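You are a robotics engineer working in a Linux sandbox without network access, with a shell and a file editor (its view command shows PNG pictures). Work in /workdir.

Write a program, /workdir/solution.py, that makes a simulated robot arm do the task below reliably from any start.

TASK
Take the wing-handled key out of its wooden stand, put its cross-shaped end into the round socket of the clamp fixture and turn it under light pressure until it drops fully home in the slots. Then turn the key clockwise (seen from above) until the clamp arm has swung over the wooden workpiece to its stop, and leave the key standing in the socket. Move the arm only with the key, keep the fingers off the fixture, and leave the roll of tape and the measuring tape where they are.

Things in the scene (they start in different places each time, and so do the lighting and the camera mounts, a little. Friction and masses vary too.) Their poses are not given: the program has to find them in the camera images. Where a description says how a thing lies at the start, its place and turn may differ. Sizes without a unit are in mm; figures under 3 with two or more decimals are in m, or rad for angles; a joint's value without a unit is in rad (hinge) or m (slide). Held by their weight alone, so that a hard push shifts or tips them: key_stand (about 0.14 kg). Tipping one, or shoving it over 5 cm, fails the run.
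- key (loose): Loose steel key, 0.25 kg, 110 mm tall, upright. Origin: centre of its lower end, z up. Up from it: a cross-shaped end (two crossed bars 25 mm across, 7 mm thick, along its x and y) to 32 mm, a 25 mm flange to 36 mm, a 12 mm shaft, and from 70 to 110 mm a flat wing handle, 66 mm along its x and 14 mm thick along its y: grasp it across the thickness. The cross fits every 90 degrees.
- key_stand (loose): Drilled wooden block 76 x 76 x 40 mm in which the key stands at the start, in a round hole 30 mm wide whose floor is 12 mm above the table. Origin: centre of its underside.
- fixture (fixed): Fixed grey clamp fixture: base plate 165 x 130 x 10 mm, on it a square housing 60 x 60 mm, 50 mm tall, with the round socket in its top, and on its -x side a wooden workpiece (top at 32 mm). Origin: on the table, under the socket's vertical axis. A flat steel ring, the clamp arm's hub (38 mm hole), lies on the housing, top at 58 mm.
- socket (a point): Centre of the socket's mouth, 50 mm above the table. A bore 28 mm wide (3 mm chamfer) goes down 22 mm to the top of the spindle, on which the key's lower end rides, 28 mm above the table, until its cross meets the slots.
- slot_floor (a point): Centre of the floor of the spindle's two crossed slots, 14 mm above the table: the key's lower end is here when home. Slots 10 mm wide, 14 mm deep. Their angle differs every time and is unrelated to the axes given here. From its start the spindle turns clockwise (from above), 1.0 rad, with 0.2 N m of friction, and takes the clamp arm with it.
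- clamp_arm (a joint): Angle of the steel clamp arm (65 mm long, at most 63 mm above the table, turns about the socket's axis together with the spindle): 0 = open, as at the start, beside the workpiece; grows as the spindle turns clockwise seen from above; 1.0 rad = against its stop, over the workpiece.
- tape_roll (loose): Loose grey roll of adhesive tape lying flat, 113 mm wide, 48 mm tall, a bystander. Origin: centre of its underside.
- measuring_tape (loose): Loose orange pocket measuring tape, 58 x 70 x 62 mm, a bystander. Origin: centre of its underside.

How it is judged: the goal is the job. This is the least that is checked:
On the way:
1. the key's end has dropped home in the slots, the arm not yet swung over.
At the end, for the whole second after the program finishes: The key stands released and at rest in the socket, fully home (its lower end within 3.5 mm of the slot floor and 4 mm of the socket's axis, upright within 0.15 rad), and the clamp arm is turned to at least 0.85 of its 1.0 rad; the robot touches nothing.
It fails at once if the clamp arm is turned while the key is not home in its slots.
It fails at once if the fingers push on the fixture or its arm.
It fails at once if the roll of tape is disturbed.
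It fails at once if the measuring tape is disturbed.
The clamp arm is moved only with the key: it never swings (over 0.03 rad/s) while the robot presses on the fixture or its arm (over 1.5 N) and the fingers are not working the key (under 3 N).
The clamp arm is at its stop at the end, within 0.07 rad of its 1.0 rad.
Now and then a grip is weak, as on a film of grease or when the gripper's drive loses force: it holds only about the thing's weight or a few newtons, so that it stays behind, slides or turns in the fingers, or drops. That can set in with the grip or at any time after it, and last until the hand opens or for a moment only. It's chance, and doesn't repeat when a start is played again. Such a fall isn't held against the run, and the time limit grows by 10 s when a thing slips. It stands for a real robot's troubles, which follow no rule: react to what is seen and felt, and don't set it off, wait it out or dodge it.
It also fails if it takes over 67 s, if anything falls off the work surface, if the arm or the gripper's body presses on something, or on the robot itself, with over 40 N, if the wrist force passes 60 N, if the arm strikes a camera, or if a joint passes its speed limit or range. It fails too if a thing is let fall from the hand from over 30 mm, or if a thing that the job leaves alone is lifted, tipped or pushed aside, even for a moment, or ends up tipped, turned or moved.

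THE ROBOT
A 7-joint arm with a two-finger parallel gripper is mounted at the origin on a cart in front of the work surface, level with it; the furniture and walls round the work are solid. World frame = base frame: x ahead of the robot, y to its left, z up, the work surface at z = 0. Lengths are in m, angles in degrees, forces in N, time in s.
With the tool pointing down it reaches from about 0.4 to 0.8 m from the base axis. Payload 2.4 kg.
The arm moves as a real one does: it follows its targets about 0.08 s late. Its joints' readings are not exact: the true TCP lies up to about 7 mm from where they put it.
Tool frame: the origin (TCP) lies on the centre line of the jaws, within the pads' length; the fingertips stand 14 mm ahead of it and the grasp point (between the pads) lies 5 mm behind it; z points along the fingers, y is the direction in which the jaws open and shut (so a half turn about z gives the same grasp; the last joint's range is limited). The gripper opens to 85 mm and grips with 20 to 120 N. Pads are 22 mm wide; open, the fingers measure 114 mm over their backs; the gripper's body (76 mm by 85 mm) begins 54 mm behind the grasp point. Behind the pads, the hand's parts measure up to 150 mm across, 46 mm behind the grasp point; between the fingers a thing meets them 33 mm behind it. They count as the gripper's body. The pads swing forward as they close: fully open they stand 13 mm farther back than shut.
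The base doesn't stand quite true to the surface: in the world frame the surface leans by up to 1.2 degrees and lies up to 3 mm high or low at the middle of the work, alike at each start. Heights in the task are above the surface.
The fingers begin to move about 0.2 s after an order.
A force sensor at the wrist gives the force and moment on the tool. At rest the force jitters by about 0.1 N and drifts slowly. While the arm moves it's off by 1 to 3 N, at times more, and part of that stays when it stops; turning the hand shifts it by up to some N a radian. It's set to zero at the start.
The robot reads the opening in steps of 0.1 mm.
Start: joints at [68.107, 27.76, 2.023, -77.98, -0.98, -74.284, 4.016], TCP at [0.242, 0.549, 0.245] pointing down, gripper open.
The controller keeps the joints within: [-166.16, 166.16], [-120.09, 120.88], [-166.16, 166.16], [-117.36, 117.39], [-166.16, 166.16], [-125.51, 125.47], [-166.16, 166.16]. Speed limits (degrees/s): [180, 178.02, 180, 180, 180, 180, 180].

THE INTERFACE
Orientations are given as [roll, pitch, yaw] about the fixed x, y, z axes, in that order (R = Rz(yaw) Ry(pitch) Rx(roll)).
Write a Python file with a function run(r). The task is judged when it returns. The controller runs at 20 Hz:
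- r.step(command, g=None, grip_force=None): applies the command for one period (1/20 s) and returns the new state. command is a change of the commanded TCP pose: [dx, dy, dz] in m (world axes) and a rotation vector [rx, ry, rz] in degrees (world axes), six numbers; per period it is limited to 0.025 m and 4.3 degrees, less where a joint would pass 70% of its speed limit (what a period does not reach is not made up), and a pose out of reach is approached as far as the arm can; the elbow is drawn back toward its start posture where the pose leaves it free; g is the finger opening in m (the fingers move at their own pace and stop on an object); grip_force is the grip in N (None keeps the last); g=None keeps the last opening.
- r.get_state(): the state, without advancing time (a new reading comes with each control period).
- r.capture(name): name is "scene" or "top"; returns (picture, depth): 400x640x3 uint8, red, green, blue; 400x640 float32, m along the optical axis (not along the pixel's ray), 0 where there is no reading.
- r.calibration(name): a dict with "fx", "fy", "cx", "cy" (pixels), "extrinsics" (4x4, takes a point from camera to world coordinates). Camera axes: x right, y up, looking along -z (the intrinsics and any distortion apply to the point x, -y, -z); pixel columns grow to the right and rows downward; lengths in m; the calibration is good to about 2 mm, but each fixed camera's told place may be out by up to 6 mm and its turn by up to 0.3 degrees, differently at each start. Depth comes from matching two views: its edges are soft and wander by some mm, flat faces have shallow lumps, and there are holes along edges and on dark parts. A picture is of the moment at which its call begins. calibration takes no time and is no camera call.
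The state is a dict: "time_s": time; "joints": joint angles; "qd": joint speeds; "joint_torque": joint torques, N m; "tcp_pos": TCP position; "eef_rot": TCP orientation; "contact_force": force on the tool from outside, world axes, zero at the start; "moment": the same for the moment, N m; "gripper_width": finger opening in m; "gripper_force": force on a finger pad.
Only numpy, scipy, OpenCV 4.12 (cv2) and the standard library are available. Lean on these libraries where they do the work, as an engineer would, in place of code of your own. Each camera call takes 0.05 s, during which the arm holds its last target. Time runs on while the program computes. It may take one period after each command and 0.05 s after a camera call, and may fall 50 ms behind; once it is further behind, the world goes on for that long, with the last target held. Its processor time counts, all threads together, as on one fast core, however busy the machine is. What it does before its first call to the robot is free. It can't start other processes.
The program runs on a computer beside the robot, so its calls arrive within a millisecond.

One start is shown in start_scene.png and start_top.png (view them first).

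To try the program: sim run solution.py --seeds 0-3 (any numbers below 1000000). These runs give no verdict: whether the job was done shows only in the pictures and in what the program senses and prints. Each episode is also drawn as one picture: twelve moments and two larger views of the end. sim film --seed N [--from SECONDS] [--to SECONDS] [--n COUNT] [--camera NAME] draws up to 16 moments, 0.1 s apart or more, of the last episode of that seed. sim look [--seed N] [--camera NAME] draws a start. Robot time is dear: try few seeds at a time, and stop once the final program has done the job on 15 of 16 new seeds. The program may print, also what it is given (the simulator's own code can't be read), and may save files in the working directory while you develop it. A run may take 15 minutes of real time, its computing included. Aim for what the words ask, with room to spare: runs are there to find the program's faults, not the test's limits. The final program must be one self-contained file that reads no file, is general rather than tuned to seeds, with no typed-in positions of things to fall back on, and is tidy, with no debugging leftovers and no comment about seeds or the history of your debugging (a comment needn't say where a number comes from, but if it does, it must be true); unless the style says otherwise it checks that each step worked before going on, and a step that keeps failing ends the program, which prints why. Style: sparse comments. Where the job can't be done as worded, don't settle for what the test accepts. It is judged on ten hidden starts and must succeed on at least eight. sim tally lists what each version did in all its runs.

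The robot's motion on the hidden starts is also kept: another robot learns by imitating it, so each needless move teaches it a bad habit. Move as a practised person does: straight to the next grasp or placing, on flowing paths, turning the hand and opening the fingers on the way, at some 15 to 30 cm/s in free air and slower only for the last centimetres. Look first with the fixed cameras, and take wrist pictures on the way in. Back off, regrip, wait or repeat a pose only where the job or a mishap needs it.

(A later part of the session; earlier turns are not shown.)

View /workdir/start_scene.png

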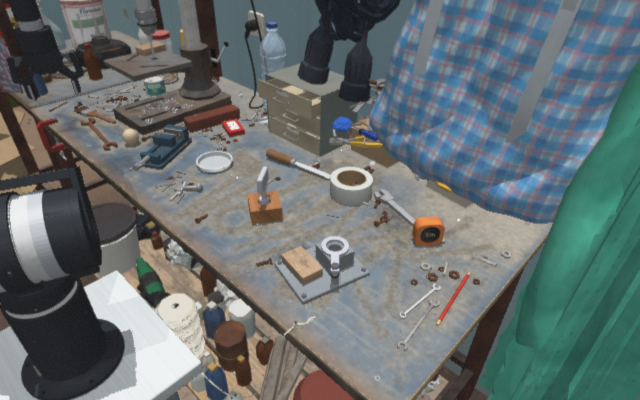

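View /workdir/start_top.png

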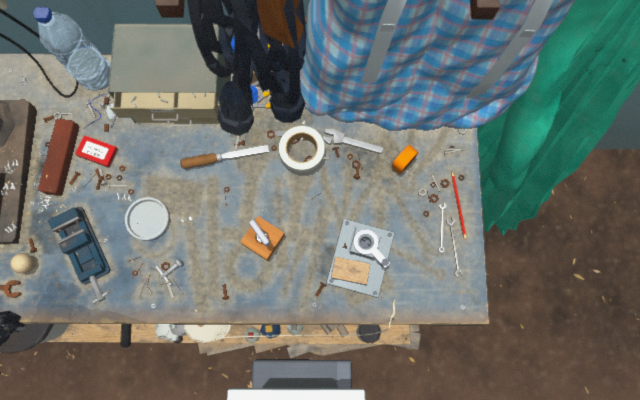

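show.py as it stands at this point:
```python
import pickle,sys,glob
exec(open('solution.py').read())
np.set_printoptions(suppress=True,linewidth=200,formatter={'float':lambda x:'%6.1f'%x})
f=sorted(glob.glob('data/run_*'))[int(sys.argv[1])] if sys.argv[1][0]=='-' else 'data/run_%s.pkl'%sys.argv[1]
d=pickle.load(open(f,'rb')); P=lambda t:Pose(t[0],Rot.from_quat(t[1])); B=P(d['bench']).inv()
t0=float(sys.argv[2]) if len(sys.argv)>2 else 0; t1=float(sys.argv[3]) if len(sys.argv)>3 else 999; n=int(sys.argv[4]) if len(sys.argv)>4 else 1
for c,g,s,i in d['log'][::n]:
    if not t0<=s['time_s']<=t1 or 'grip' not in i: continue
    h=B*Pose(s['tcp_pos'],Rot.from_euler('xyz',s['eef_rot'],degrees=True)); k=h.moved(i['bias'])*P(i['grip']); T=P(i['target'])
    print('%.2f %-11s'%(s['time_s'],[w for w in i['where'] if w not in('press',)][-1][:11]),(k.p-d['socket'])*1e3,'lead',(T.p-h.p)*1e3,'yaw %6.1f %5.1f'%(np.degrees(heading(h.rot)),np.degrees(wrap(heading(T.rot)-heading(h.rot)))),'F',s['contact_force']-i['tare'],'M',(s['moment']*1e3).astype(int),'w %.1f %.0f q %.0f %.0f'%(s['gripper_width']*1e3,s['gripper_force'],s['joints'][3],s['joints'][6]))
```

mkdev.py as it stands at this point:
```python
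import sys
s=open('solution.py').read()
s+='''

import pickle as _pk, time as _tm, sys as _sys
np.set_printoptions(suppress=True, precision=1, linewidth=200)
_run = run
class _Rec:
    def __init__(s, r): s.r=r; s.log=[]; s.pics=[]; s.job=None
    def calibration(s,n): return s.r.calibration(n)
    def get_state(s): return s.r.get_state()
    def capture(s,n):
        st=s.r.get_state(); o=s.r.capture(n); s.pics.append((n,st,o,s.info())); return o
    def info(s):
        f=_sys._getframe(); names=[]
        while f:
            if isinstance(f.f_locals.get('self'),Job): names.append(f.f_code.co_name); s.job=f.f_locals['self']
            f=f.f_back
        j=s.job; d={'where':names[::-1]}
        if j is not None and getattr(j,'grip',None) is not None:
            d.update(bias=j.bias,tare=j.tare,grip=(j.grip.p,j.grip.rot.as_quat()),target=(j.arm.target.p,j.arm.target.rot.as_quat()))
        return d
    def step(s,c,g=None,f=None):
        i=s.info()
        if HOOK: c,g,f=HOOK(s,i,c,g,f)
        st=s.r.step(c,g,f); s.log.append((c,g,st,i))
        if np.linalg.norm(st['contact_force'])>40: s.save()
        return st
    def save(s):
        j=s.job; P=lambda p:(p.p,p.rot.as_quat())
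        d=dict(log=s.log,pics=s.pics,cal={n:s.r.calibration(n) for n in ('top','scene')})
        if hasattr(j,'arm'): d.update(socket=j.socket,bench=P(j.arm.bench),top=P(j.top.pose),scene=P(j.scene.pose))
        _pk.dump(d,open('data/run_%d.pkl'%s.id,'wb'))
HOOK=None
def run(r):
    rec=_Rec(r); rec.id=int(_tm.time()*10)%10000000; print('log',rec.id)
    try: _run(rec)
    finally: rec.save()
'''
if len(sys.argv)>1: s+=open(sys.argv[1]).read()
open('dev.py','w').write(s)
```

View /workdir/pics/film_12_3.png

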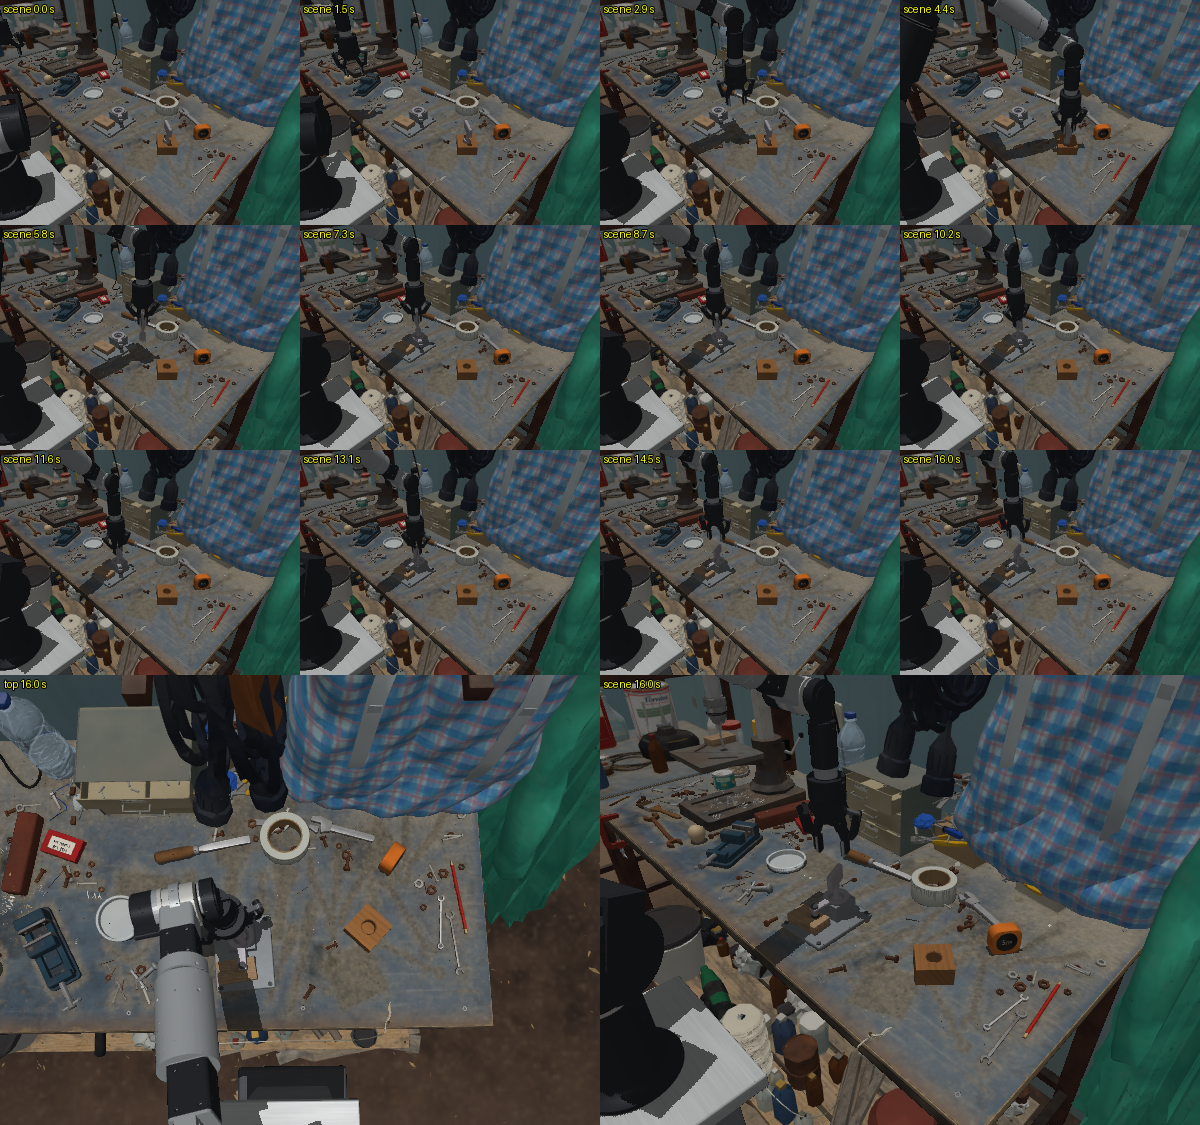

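```bash
cd /workdir; sim run dev.py --seeds 0-2;  sim run dev.py --seeds 4-7
```

```text
seed 0: ran (16.27 s, 0.12 s of it while the program computed)
  peaks (forces smoothed over 0.04 s; joint_speed as a share of its limit): {'wrist_N': 16.04, 'joint_speed': 0.23}
  printed:
    log 2156418
    tie [5.5 3.5 0. ] [-0.5  0.8  0. ]
    hand [ 5.8 -7.9  0. ]
    hand [ 2.7 -6.8  0. ]
    hand [ 3.7 -6.3  0. ]
    key 5.15 [-2.4 -1.5 -0.4] [-0.5 -1.7 86.5] [ 0.1  1.3 -0. ] 0.98 abs [ 1.2 -6.9 -0.4]
    key 5.4 [-1.2 -1.3 -5.1] [-3.3 -1.3 81.9] [ 0.  -1.4 -0. ] 0.98 abs [ 0.2 -7.2 -5.1]
    key 5.65 [-3.6 -0.5 -0.3] [ 1.5 -0.6 86.5] [ 0.1  3.4 -0. ] 0.97 abs [-2.2 -5.4 -0.4]
    stand 5.999999999999989 0.03236076168828188 [ 0.3  0.1 32.4]
    key 6.0 [ 1.  -0.4  0.2] [ 0.5 -0.5 87.2] [ 0.  -0.4  0. ] 0.96 abs [ 0.3 -7.3  0.2]
    home 0.018632941966670133 [ 0.4 -3.4 18.6]
    key 6.0 [ 7.3  4.8 -5.3] [ 4.7  4.8 81.6] [-0.  -1.7 -0. ] 0.97 abs [ 2.8 -2.6 -5.3]
    turned 1.1470003888447273
    end 0.018479500644915728 [ 0.8 -0.2 18.5]
seed 1: ran (14.44 s, 0.09 s of it while the program computed)
  peaks (forces smoothed over 0.04 s; joint_speed as a share of its limit): {'wrist_N': 12.91, 'joint_speed': 0.27}
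  printed:
    log 2156418
    tie [-6.5  6.   0. ] [0.8 0.  0. ]
    hand [ 0.3 -0.8  0. ]
    hand [-1.3  0.8  0. ]
    hand [-0.7 -1.7  0. ]
    key 4.85 [ 0.6 -2.4 -0.6] [ 0.6 -2.4 86.4] [0. 0. 0.] 0.95 abs [ 1.7 -1.6 -0.6]
    key 5.1 [ 0.5  0.1 -0.1] [ 0.3  0.2 86.9] [-0.  -0.1 -0. ] 0.96 abs [ 1.3 -0.9 -0.1]
    key 5.35 [ 0.1  0.2 -1.3] [-1.8  0.2 85.6] [ 0.  -1.2  0. ] 0.95 abs [ 1.1 -0.9 -1.3]
    stand 5.699999999999992 0.02767611081337877 [ 0.7  0.4 27.7]
    key 5.7 [ 4.1 -1.3 -1. ] [-0.3 -1.3 85.9] [-0.  -2.9  0. ] 0.94 abs [ 4.7  1.4 -1. ]
    home 0.013871178514535079 [-0.   0.3 13.9]
    key 5.7 [ 3.1  0.6 -1.3] [ 1.6  0.6 85.6] [-0. -1.  0.] 0.97 abs [ 1.2  2.2 -1.3]
    turned 1.1367124150050474
    end 0.013782715397967382 [-0.3  0.1 13.8]
seed 2: ran (14.54 s, 0.09 s of it while the program computed)
  peaks (forces smoothed over 0.04 s; joint_speed as a share of its limit): {'wrist_N': 10.7, 'joint_speed': 0.26}
  printed:
    log 2156419
    tie [10.  -1.5  0. ] [ 0.2 -0.4  0. ]
    hand [ 0.8 -2.6  0. ]
    hand [ 0.9 -4.   0. ]
    hand [ 0.8 -3.1  0. ]
    key 4.8 [ 1.1 -1.1 -1.8] [-0.2 -1.3 85.2] [ 0.1 -0.9 -0. ] 0.97 abs [ 0.3 -4.7 -1.8]
    key 5.05 [ 0.2 -1.2  0.6] [-1.5 -1.3 87.6] [ 0.1 -1.2 -0. ] 0.96 abs [-0.6 -5.   0.6]
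    key 5.3 [ 2.3 -0.   1. ] [ 0.5 -0.1 87.9] [ 0.  -1.2 -0. ] 0.97 abs [ 0.8 -6.8  1. ]
    stand 5.6499999999999915 0.028468249932299933 [ 0.4 -0.  28.5]
    key 5.65 [-1.1  1.2 -2.5] [-0.2  1.2 84.5] [ 0.   0.6 -0. ] 0.94 abs [ 0.9 -4.  -2.5]
    home 0.014635153849871324 [ 0.2  0.1 14.6]
    key 5.65 [ 1.5  1.2 -1.4] [ 2.5  1.2 85.6] [-0.   0.7 -0. ] 0.94 abs [ 3.1 -4.3 -1.4]
    turned 1.0762190436734844
    end 0.014491481668125639 [ 0.5 -0.9 14.5]
seed 0 drawn, picture: /workdir/pics/film_15_0.png
seed 1 drawn, picture: /workdir/pics/film_15_1.png
seed 2 drawn, picture: /workdir/pics/film_15_2.png
3 run
seed 4: ran (17.14 s, 0.24 s of it while the program computed)
  peaks (forces smoothed over 0.04 s; joint_speed as a share of its limit): {'wrist_N': 15.7, 'joint_speed': 0.23}
  printed:
    log 2156940
    tie [0.5 0.  0. ] [ 0.2 -1.   0. ]
    hand [-5.5 -3.2  0. ]
    hand [-5.7 -2.6  0. ]
    hand [-4.7 -2.7  0. ]
    key 6.3 [ 3.5 -2.9 -1.3] [ 5.1 -2.8 85.7] [-0.  1. -0.] 0.96 abs [-0.7 -2.3 -1.3]
    key 6.55 [ 3.2  0.3 -1.1] [ 1.5  0.3 85.9] [-0.  -1.1 -0. ] 0.98 abs [ 0.2  0.  -1.1]
    key 6.8 [1.9 0.6 0.9] [ 1.   0.6 87.9] [-0.  -0.6 -0. ] 0.95 abs [0.1 0.6 0.9]
    stand 7.149999999999987 0.028389621771529663 [ 0.4  0.4 28.4]
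    key 7.15 [-3.6  0.9 -2.8] [-0.7  0.9 84.2] [-0.   1.9 -0. ] 0.94 abs [-3.6 -2.4 -2.8]
    home 0.014500565097919402 [-0.3  0.3 14.5]
    key 7.15 [-2.7 -1.7 -3.3] [ 0.1 -1.7 83.7] [0.  1.9 0. ] 0.95 abs [-2.9 -1.4 -3.3]
    turned 1.1155608913648116
    end 0.014326529932796817 [ 0.4  0.5 14.3]
seed 5: ran (15.21 s, 0.16 s of it while the program computed)
  peaks (forces smoothed over 0.04 s; joint_speed as a share of its limit): {'wrist_N': 27.34, 'joint_speed': 0.52}
  printed:
    log 2156944
    tie [-0.5  0.   0. ] [0.8 0.4 0. ]
    hand [-0.8 -4.6  0. ]
    hand [-2.  -4.1  0. ]
    hand [-2.6 -4.4  0. ]
    key 6.35 [  1.3  -2.4 -11.6] [ 3.4 -2.4 75.3] [-0.   1.4  0. ] 0.96 abs [  0.9  -4.4 -11.6]
    key 6.6 [ 0.4 -0.5 -1.5] [ 1.5 -0.6 85.5] [0.  0.7 0. ] 0.88 abs [ 1.  -4.4 -1.5]
    key 6.85 [ 1.2  0.5 -1.4] [ 1.2  0.6 85.6] [-0. -0. -0.] 0.92 abs [ 1.1 -3.2 -1.4]
    stand 7.199999999999987 0.03908461714774503 [ 0.7  0.4 39.1]
    key 7.2 [-1.3  1.4 -1.2] [ 1.6  1.4 85.8] [-0.   1.9  0. ] 0.78 abs [-1.  -4.1 -1.2]
    home 0.025088104330158928 [-0.3  0.5 25.1]
    key 7.2 [-0.7 -2.9 -2.7] [ 0.3 -2.9 84.3] [-0.   0.7  0. ] 0.89 abs [ 2.9 -5.1 -2.7]
    turned 1.0759834601613534
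    end 0.02501109311651044 [ 0.2  0.3 25. ]
seed 6: ran (13.91 s, 0.21 s of it while the program computed)
  peaks (forces smoothed over 0.04 s; joint_speed as a share of its limit): {'wrist_N': 14.13, 'joint_speed': 0.23}
  printed:
    log 2156940
    tie [-3.  -5.5  0. ] [0.4 1.4 0. ]
    hand [ 2.  -1.9  0. ]
    hand [ 1.4 -2.   0. ]
    hand [ 2.  -2.5  0. ]
    key 4.85 [-2.9 -0.4 -1.1] [-0.7 -0.4 85.9] [-0.   1.5 -0. ] 0.99 abs [-1.  -3.1 -1.1]
    key 5.1 [ 0.2 -1.4 -0.6] [ 0.9 -1.4 86.4] [ 0.   0.4 -0. ] 1.0 abs [ 0.2 -4.2 -0.6]
    key 5.35 [0.4 0.3 1.1] [ 0.6  0.2 88.1] [0.1 0.1 0. ] 0.97 abs [ 0.2 -3.2  1. ]
    stand 5.69999999999999 0.027310200868820952 [ 0.7 -0.  27.3]
    key 5.7 [-2.2  0.1 -2. ] [ 1.2  0.1 85. ] [-0.   2.2 -0. ] 0.99 abs [-2.1 -3.7 -2. ]
    home 0.013886405647021247 [ 0.4  0.2 13.9]
    key 5.7 [ 0.3  0.3 -1.3] [ 0.5  0.3 85.7] [-0.   0.1 -0. ] 1.0 abs [ 0.3 -3.3 -1.3]
    turned 1.0981984444498032
    end 0.013846397943368213 [-0.   1.7 13.8]
seed 7: ran (16.88 s, 0.13 s of it while the program computed)
  peaks (forces smoothed over 0.04 s; joint_speed as a share of its limit): {'wrist_N': 10.41, 'joint_speed': 0.23}
  printed:
    log 2156938
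    tie [5.5 3.  0. ] [-0.2  0.6  0. ]
    hand [-1.8 -4.6  0. ]
    hand [-3.2 -4.2  0. ]
    hand [-2.7 -4.9  0. ]
    key 5.35 [ 1.8 -0.  -2. ] [ 3.1  0.1 85. ] [-0.1  0.9 -0. ] 0.96 abs [-0.9 -4.  -2. ]
    key 5.6 [ 0.3 -1.6 -1.9] [ 1.7 -1.5 85.1] [-0.1  0.9 -0. ] 0.97 abs [-0.5 -5.5 -1.9]
    key 5.85 [ 2.2 -0.1 -0.9] [ 0.2  0.  86.1] [-0.1 -1.3 -0. ] 0.97 abs [ 1.2 -4.1 -0.9]
    stand 6.19999999999999 0.027744323986806693 [ 0.6  0.4 27.7]
    key 6.2 [ 1.  -0.6 -2.8] [-0.7 -0.6 84.2] [ 0.  -1.1  0. ] 0.96 abs [ 1.1 -4.7 -2.8]
    home 0.014167097698103814 [-1.7  2.1 14.2]
    key 6.2 [-3.7 -2.7 -3.7] [ 0.2 -2.7 83.2] [0.  2.6 0. ] 0.94 abs [ 0.6 -6.2 -3.7]
    turned 1.1249262346916407
    end 0.013985517227335667 [-0.4  1.9 14. ]
seed 4 drawn, picture: /workdir/pics/film_19_4.png
seed 5 drawn, picture: /workdir/pics/film_19_5.png
seed 6 drawn, picture: /workdir/pics/film_19_6.png
seed 7 drawn, picture: /workdir/pics/film_19_7.png
4 run
```

```bash
cd /workdir; sed -i "s/rec.id=int(_tm.time()\*10)%10000000/rec.id=int(_tm.time()*1e4)%10**10/" mkdev.py; ls data; python3 show.py 2156944 4.5 8.6; cat > pics.py <<'E'
import pickle,sys,glob
exec(open('solution.py').read())
P=lambda t:Pose(t[0],Rot.from_quat(t[1]))
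class RR:
    def __init__(s,d): s.d=d
    def calibration(s,n): return s.d['cal'][n]
def load(name):
    d=pickle.load(open(name if '/' in name else 'data/run_%s.pkl'%name,'rb')); B=P(d['bench']).inv(); out=[]
    for n,s,(im,dep),i in d['pics']:
        cam=Camera(RR(d),n); cam.pose=P(d[n]); cam.picture,cam.depth=im,dep
        h=B*Pose(s['tcp_pos'],Rot.from_euler('xyz',s['eef_rot'],degrees=True))
        out.append((cam,h.moved(i.get('bias',0)),P(i['grip']) if 'grip' in i else None,i['where'],s))
    return d,out
if __name__=='__main__':
    tiles=[]
    for cam,h,g,w,s in load(sys.argv[1])[1][int(sys.argv[2]):]:
        u,v=cam.project(h.p-.03*UP); z=-cam.pose.inv().apply(h.p)[2]
        hh=cv2.applyColorMap(np.clip((cam.depth-z+.06)/.2*255,0,255).astype(np.uint8),cv2.COLORMAP_TURBO); hh[cam.depth==0]=0
        t=np.vstack([cv2.resize(cv2.getRectSubPix(np.ascontiguousarray(a),(75,91),(int(u),int(v))),None,fx=4,fy=4,interpolation=cv2.INTER_NEAREST) for a in (cam.picture[...,::-1],hh)])
        cv2.putText(t,'%.2f'%s['time_s'],(5,20),0,.6,(0,255,255)); tiles.append(t)
    while len(tiles)%6: tiles.append(tiles[0]*0)
    cv2.imwrite('o.png',np.vstack([np.hstack(tiles[i:i+6]) for i in range(0,len(tiles),6)]))
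E
python3 pics.py 2156944 5
```

View /workdir/o.png

```text
p3.pkl
run_2155119.pkl
run_2155838.pkl
run_2156418.pkl
run_2156419.pkl
run_2156938.pkl
run_2156940.pkl
run_2156944.pkl
s0.pkl
s1.pkl
s2.pkl
s3.pkl
s4.pkl
s5.pkl
s6.pkl
s7.pkl
4.51 grasp       [ 161.4 -296.0   12.1] lead [   0.0   -0.4   -0.1] yaw  110.4  -0.0 F [  -0.4   -0.2    0.1] M [-16   6  -5] w 50.0 0 q -74 -127
4.56 grasp       [ 161.5 -296.1   11.9] lead [  -0.1   -0.3    0.1] yaw  110.4  -0.0 F [  -0.3   -0.3   -0.1] M [-27  16 -21] w 44.1 0 q -74 -127
4.61 grasp       [ 161.5 -296.2   11.7] lead [  -0.2   -0.3    0.3] yaw  110.4   0.0 F [  -0.2   -0.3   -0.1] M [-32   0  14] w 36.7 0 q -74 -127
4.66 grasp       [ 161.5 -296.1   11.6] lead [  -0.1   -0.3    0.4] yaw  110.4   0.0 F [  -0.2   -0.3   -0.0] M [-19  10   7] w 29.2 0 q -74 -127
4.71 grasp       [ 161.4 -296.1   11.6] lead [  -0.1   -0.3    0.4] yaw  110.4   0.0 F [  -0.2   -0.4    0.0] M [-14   4  -3] w 21.7 0 q -74 -127
4.76 grasp       [ 161.8 -296.2   12.0] lead [  -0.4   -0.2    0.0] yaw  110.4  -0.0 F [  -5.7   -1.2   19.0] M [-283 1316  -41] w 14.4 24 q -74 -127
4.81 grasp       [ 162.1 -296.3   12.3] lead [  -0.6   -0.2   -0.3] yaw  110.4  -0.0 F [  -0.7   -0.4   -2.4] M [-26  60   7] w 13.2 96 q -74 -127
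4.86 carry       [ 161.9 -296.2   12.2] lead [  -0.4   -0.3   -0.1] yaw  110.4   0.0 F [  -0.2   -0.1    0.6] M [ -18 -113   26] w 13.2 97 q -74 -127
4.91 carry       [ 161.9 -296.2   12.2] lead [  -0.4   -0.3    0.8] yaw  110.4   0.0 F [   0.0   -0.6   -1.9] M [-56 -81   2] w 13.2 96 q -74 -127
4.96 carry       [ 161.7 -296.3   12.8] lead [  -0.2   -0.1    2.5] yaw  110.4  -0.0 F [  -0.1   -0.6   -1.4] M [ -43 -102   11] w 13.2 71 q -74 -127
5.01 carry       [ 161.0 -296.0   13.9] lead [   0.3   -0.4    5.7] yaw  110.4   0.0 F [   0.5   -0.4   -2.9] M [-20 -90  13] w 13.5 40 q -74 -127
5.06 carry       [ 159.7 -295.4   16.3] lead [   1.4   -0.9    9.6] yaw  110.4   0.0 F [  -0.0    0.3   -3.2] M [ 51 -89   4] w 13.7 26 q -74 -127
5.11 carry       [ 159.1 -295.1   21.3] lead [   1.9   -1.1   12.8] yaw  110.4   0.0 F [   0.1    0.5   -3.0] M [ 37 -90   1] w 13.7 20 q -73 -127
5.16 carry       [ 159.2 -295.1   28.9] lead [   1.7   -1.1   14.9] yaw  110.4   0.0 F [   0.7   -0.2   -3.6] M [  5  31 -25] w 12.8 74 q -73 -127
5.21 carry       [ 159.7 -295.4   38.6] lead [   1.3   -0.9   15.8] yaw  110.4  -0.0 F [  -0.0   -0.8   -3.3] M [-22  22  -4] w 12.8 74 q -73 -127
5.26 carry       [ 160.3 -295.6   49.5] lead [   0.9   -0.7   15.7] yaw  110.4   0.0 F [   0.2   -0.4   -3.3] M [-2 -4  4] w 12.8 74 q -72 -127
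5.31 carry       [ 160.7 -295.8   60.7] lead [   0.6   -0.5   14.4] yaw  110.4  -0.0 F [   0.3   -0.7   -3.3] M [-14  15   0] w 12.8 74 q -71 -127
5.36 carry       [ 161.1 -295.9   71.6] lead [  -0.0    0.0   12.2] yaw  110.3  -0.1 F [  -0.2    0.3   -3.0] M [-6 12 -2] w 12.8 74 q -71 -127
5.41 carry       [ 161.4 -295.9   81.3] lead [  -1.0    1.4    9.3] yaw  110.2  -0.3 F [   0.3   -0.3   -2.6] M [-42   7  -8] w 12.8 74 q -70 -126
5.46 carry       [ 161.3 -295.2   89.2] lead [  -2.3    3.7    6.2] yaw  109.9  -0.5 F [   0.4    0.1   -2.8] M [-18 -46 -14] w 12.8 74 q -70 -126
5.51 carry       [ 160.3 -293.7   95.0] lead [  -3.8    6.7    3.2] yaw  109.4  -0.9 F [  -0.4   -1.2   -2.4] M [-106   19   -7] w 12.8 74 q -70 -125
5.56 carry       [ 159.1 -290.2   98.9] lead [  -6.1    9.8    0.5] yaw  108.6  -1.4 F [   1.8   -1.9   -2.5] M [-155 -176    1] w 12.8 74 q -70 -124
5.61 carry       [ 155.6 -284.3  100.8] lead [  -7.3   12.4   -1.1] yaw  107.4  -1.9 F [   0.6   -1.2   -3.0] M [-95 -32 -12] w 12.8 74 q -71 -123
5.66 carry       [ 151.1 -276.5  101.1] lead [  -8.4   14.8   -1.3] yaw  105.8  -2.4 F [  -0.2   -1.6   -3.2] M [-100  -57   -1] w 12.8 74 q -72 -121
5.71 carry       [ 145.5 -267.0  100.7] lead [  -9.1   16.7   -1.0] yaw  103.9  -2.8 F [   0.2   -1.0   -2.4] M [-114  -15   14] w 12.8 74 q -74 -119
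5.76 carry       [ 139.1 -256.0  100.4] lead [  -9.4   17.8   -0.6] yaw  101.8  -3.0 F [  -0.2   -0.4   -3.2] M [-69 -15  -3] w 12.8 74 q -76 -116
5.81 carry       [ 132.4 -243.9  100.3] lead [  -9.5   18.0   -0.5] yaw   99.5  -3.2 F [  -0.1   -0.9   -1.9] M [-60   9   9] w 12.8 74 q -78 -113
5.86 carry       [ 125.7 -231.4  100.4] lead [  -9.4   17.8   -0.6] yaw   97.1  -3.3 F [  -0.2   -0.8   -2.0] M [ -3  26 -22] w 12.8 74 q -79 -110
5.91 carry       [ 119.0 -218.8  100.6] lead [  -9.4   17.4   -0.8] yaw   94.7  -3.3 F [  -0.9   -0.1   -2.2] M [ 3 11 16] w 12.8 74 q -81 -107
5.96 carry       [ 112.4 -206.2  100.8] lead [  -9.5   17.2   -1.0] yaw   92.3  -3.4 F [  -0.6   -0.6   -2.2] M [-10   1  14] w 12.8 74 q -83 -103
6.01 carry       [ 105.8 -193.8  100.9] lead [  -9.5   17.0   -1.1] yaw   89.9  -3.4 F [  -0.0   -1.1   -3.2] M [ 0 -4 17] w 12.8 74 q -84 -100
6.06 carry       [  99.1 -181.4  101.0] lead [  -9.6   16.9   -1.2] yaw   87.4  -3.4 F [  -0.1   -0.6   -2.8] M [-17  -2   7] w 12.8 74 q -86 -97
6.11 carry       [  92.5 -169.1  101.0] lead [  -9.6   16.9   -1.2] yaw   85.0  -3.4 F [   0.2    0.4   -3.9] M [12 -9 10] w 12.8 74 q -87 -93
6.16 carry       [  85.8 -156.7  101.0] lead [  -9.6   16.9   -1.2] yaw   82.6  -3.4 F [   0.4    0.0   -2.9] M [-1  7  5] w 12.8 74 q -89 -90
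6.21 carry       [  79.1 -144.4  101.1] lead [  -9.6   16.8   -1.2] yaw   80.1  -3.4 F [  -0.0   -0.5   -3.1] M [17  7 32] w 12.8 74 q -90 -86
6.26 carry       [  72.4 -132.1  101.1] lead [  -9.6   16.8   -1.2] yaw   77.7  -3.4 F [  -0.3    0.2   -3.3] M [-13  18  14] w 12.8 74 q -91 -83
6.31 carry       [  65.7 -119.8  101.1] lead [  -9.6   16.8   -1.2] yaw   75.2  -3.4 F [  -1.1    0.1   -3.9] M [-13   0  13] w 12.8 74 q -93 -79
6.36 carry       [  59.1 -107.5  101.1] lead [  -9.6   16.8   -1.2] yaw   72.8  -3.4 F [   0.6   -0.2   -3.8] M [-18  -5   6] w 12.8 74 q -94 -75
6.41 carry       [  52.4  -95.2  101.1] lead [  -9.7   16.8   -1.2] yaw   70.3  -3.4 F [   0.5   -0.6   -3.2] M [-22  10   1] w 12.8 74 q -95 -72
6.46 carry       [  45.7  -82.9  101.2] lead [  -9.7   16.8   -1.2] yaw   67.9  -3.4 F [   0.4   -0.6   -3.7] M [-16   0  11] w 12.8 74 q -96 -68
6.51 carry       [  39.0  -70.6  101.2] lead [  -9.7   16.8   -1.2] yaw   65.4  -3.4 F [   1.2   -0.9   -3.7] M [-2  3  8] w 12.8 74 q -97 -64
6.56 carry       [  32.3  -58.1  101.2] lead [ -12.4   21.8   -1.2] yaw   62.7  -4.2 F [   1.3   -2.9   -3.7] M [-183  -63   20] w 12.8 74 q -98 -60
6.66 carry       [  21.0  -34.4  101.2] lead [  -7.3   13.0   -1.3] yaw   58.9  -3.3 F [   1.0   -1.0   -2.5] M [-143   79   31] w 12.8 74 q -100 -53
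6.71 carry       [  17.0  -25.1  101.4] lead [  -7.5   11.6   -1.4] yaw   56.6  -2.6 F [   0.3    0.1   -2.4] M [ 16 -75  -2] w 12.8 74 q -101 -50
6.76 carry       [  11.9  -15.7  101.4] lead [  -5.8    8.1   -1.4] yaw   54.9  -2.0 F [  -0.6   -0.1   -3.2] M [121   8 -11] w 12.8 74 q -101 -47
6.81 carry       [   7.3   -8.2  101.3] lead [  -4.9    6.1   -1.8] yaw   53.5  -1.8 F [  -0.6    1.0   -3.0] M [75 48  9] w 12.8 74 q -102 -44
6.91 carry       [   2.3    0.3  100.8] lead [  -1.4   -0.3   -3.2] yaw   52.2  -0.8 F [  -0.4    0.6   -3.0] M [65 63  4] w 12.8 74 q -102 -42
6.96 carry       [   2.1    1.3   99.9] lead [  -1.5   -1.0   -4.5] yaw   51.7  -0.4 F [   0.5    0.5   -3.0] M [ 52 -31   6] w 12.8 74 q -103 -41
7.01 carry       [   1.9    1.4   98.3] lead [  -1.3   -1.2   -5.9] yaw   51.5  -0.2 F [   0.3    0.6   -2.5] M [61  3 11] w 12.8 74 q -103 -41
7.06 carry       [   1.7    1.1   95.5] lead [  -1.1   -0.9   -9.2] yaw   51.4  -0.1 F [  -0.2    0.6   -1.6] M [42 36 11] w 12.8 74 q -103 -41
7.16 carry       [   0.7   -0.2   87.3] lead [  -0.3    0.6   -7.9] yaw   51.3   0.0 F [  -1.0   -0.3   -2.4] M [-46  74   8] w 12.8 74 q -104 -41
7.21 carry       [   1.1   -0.5   82.9] lead [  -0.7    0.9   -8.1] yaw   51.2   0.1 F [  -0.0    0.2   -2.3] M [-12 -18  -6] w 12.8 74 q -104 -41
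7.26 carry       [   1.2   -0.4   77.7] lead [  -0.8    0.8   -7.2] yaw   51.2   0.1 F [   0.6   -0.6   -2.9] M [-12 -40   4] w 12.8 74 q -104 -41
7.31 carry       [   0.4   -0.3   72.5] lead [  -0.3    0.5   -5.7] yaw   51.2   0.1 F [  -0.2   -0.0   -3.4] M [-15  -4  11] w 12.8 74 q -105 -41
7.36 carry       [  -0.1   -0.2   68.1] lead [   0.1    0.3   -4.2] yaw   51.2   0.1 F [   0.2    0.2   -3.3] M [ 11 -14  -6] w 12.8 74 q -105 -41
7.41 carry       [  -0.3   -0.1   64.7] lead [   0.2    0.2   -2.8] yaw   51.3   0.0 F [   0.2   -0.4   -3.3] M [ -1  -7 -14] w 12.8 74 q -105 -41
7.46 carry       [  -0.3   -0.1   62.3] lead [   0.2    0.1   -1.6] yaw   51.3   0.0 F [   0.4   -0.3   -3.5] M [ 4 -7 -3] w 12.8 74 q -105 -41
7.51 lower       [  -0.2   -0.1   60.9] lead [   0.1    0.1   -1.5] yaw   51.3   0.0 F [   0.2    0.4    0.1] M [5 2 0] w 12.8 74 q -105 -41
7.56 lower       [   0.1   -0.0   59.9] lead [  -0.1    0.0   -1.8] yaw   51.3   0.0 F [   0.1    0.3    0.4] M [  6 -15  14] w 12.8 74 q -105 -41
7.61 lower       [   0.5    0.1   59.0] lead [  -0.4   -0.1   -2.2] yaw   51.3   0.0 F [   0.2    0.0    0.3] M [ 1 -2  0] w 12.8 74 q -106 -41
7.66 lower       [   0.6    0.2   57.9] lead [  -0.5   -0.2   -2.4] yaw   51.3   0.0 F [   0.1    0.3    0.3] M [-13  -8  12] w 12.8 74 q -106 -41
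7.71 lower       [   0.6    0.3   56.6] lead [  -0.4   -0.2   -2.4] yaw   51.3   0.0 F [   0.1    0.0    0.3] M [17  0  4] w 12.8 74 q -106 -41
7.76 lower       [   0.5    0.4   55.3] lead [  -0.4   -0.3   -2.4] yaw   51.3   0.0 F [   0.2    0.4    0.2] M [ -8 -22   0] w 12.8 74 q -106 -41
7.81 lower       [   0.4    0.4   53.9] lead [  -0.3   -0.3   -2.3] yaw   51.3   0.0 F [   0.0    0.4    0.3] M [ 10  -6 -15] w 12.8 74 q -106 -41
7.86 lower       [   0.4    0.4   52.5] lead [  -0.3   -0.3   -2.2] yaw   51.3   0.0 F [   0.1    0.2    0.2] M [ 1 13  1] w 12.8 74 q -106 -41
7.91 lower       [   0.3    0.4   51.2] lead [  -0.2   -0.3   -2.2] yaw   51.3   0.0 F [   0.4    0.1    0.3] M [10  3 -9] w 12.8 74 q -106 -41
7.96 lower       [   0.3    0.4   49.8] lead [  -0.2   -0.3   -2.2] yaw   51.3   0.0 F [   0.0    0.4    0.2] M [ 19   0 -11] w 12.8 74 q -106 -41
8.01 lower       [   0.3    0.4   48.5] lead [  -0.2   -0.3   -2.1] yaw   51.3   0.0 F [   0.3    0.5    0.2] M [ 7  7 -4] w 12.8 74 q -106 -41
8.06 lower       [   0.3    0.4   47.2] lead [  -0.2   -0.3   -2.1] yaw   51.3   0.0 F [   0.3    0.5    0.4] M [ 7 -2  4] w 12.8 74 q -106 -41
8.11 lower       [   0.3    0.4   45.9] lead [  -0.2   -0.3   -2.1] yaw   51.3   0.0 F [   0.4    0.2    0.2] M [ 2 -8 -3] w 12.8 74 q -106 -41
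8.16 lower       [   0.3    0.4   44.6] lead [  -0.2   -0.3   -2.1] yaw   51.3   0.0 F [   0.1    0.3    0.3] M [  6  -1 -12] w 12.8 74 q -106 -41
8.21 lower       [   0.3    0.4   43.3] lead [  -0.2   -0.3   -2.1] yaw   51.3   0.0 F [   0.1    0.2    0.3] M [ 21 -11  -1] w 12.8 74 q -106 -42
8.26 lower       [   0.3    0.4   42.0] lead [  -0.2   -0.3   -2.1] yaw   51.3   0.0 F [   0.3    0.7    0.3] M [ -1 -13  13] w 12.8 74 q -107 -42
8.31 lower       [   0.3    0.4   40.7] lead [  -0.2   -0.3   -2.1] yaw   51.3   0.0 F [   0.2    0.4    0.3] M [ 2 -7  0] w 12.8 74 q -107 -42
8.36 lower       [   0.3    0.4   39.4] lead [  -0.2   -0.3   -2.1] yaw   51.3   0.0 F [   0.4    0.4    0.3] M [ -3 -19   0] w 12.8 74 q -107 -42
8.41 lower       [   0.6    0.3   38.9] lead [  -0.5   -0.2   -2.9] yaw   51.3  -0.0 F [  -3.2    0.9   31.0] M [180 819  -4] w 12.8 79 q -107 -42
8.46 lower       [   0.7    0.2   38.8] lead [  -0.8   -0.1   -1.2] yaw   51.3   0.0 F [  -4.4    1.4   32.9] M [ 378 1107   -8] w 12.8 79 q -107 -42
8.51 lower       [   0.7    0.3   38.9] lead [  -1.0   -0.0   -0.5] yaw   51.3   0.0 F [  -3.5    0.9   22.1] M [233 889   4] w 12.8 78 q -107 -42
8.56 lower       [   0.7    0.4   39.1] lead [  -1.3   -0.0   -0.2] yaw   51.3   0.0 F [  -0.6    0.2    7.5] M [-42 255  -3] w 12.8 75 q -107 -42
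```

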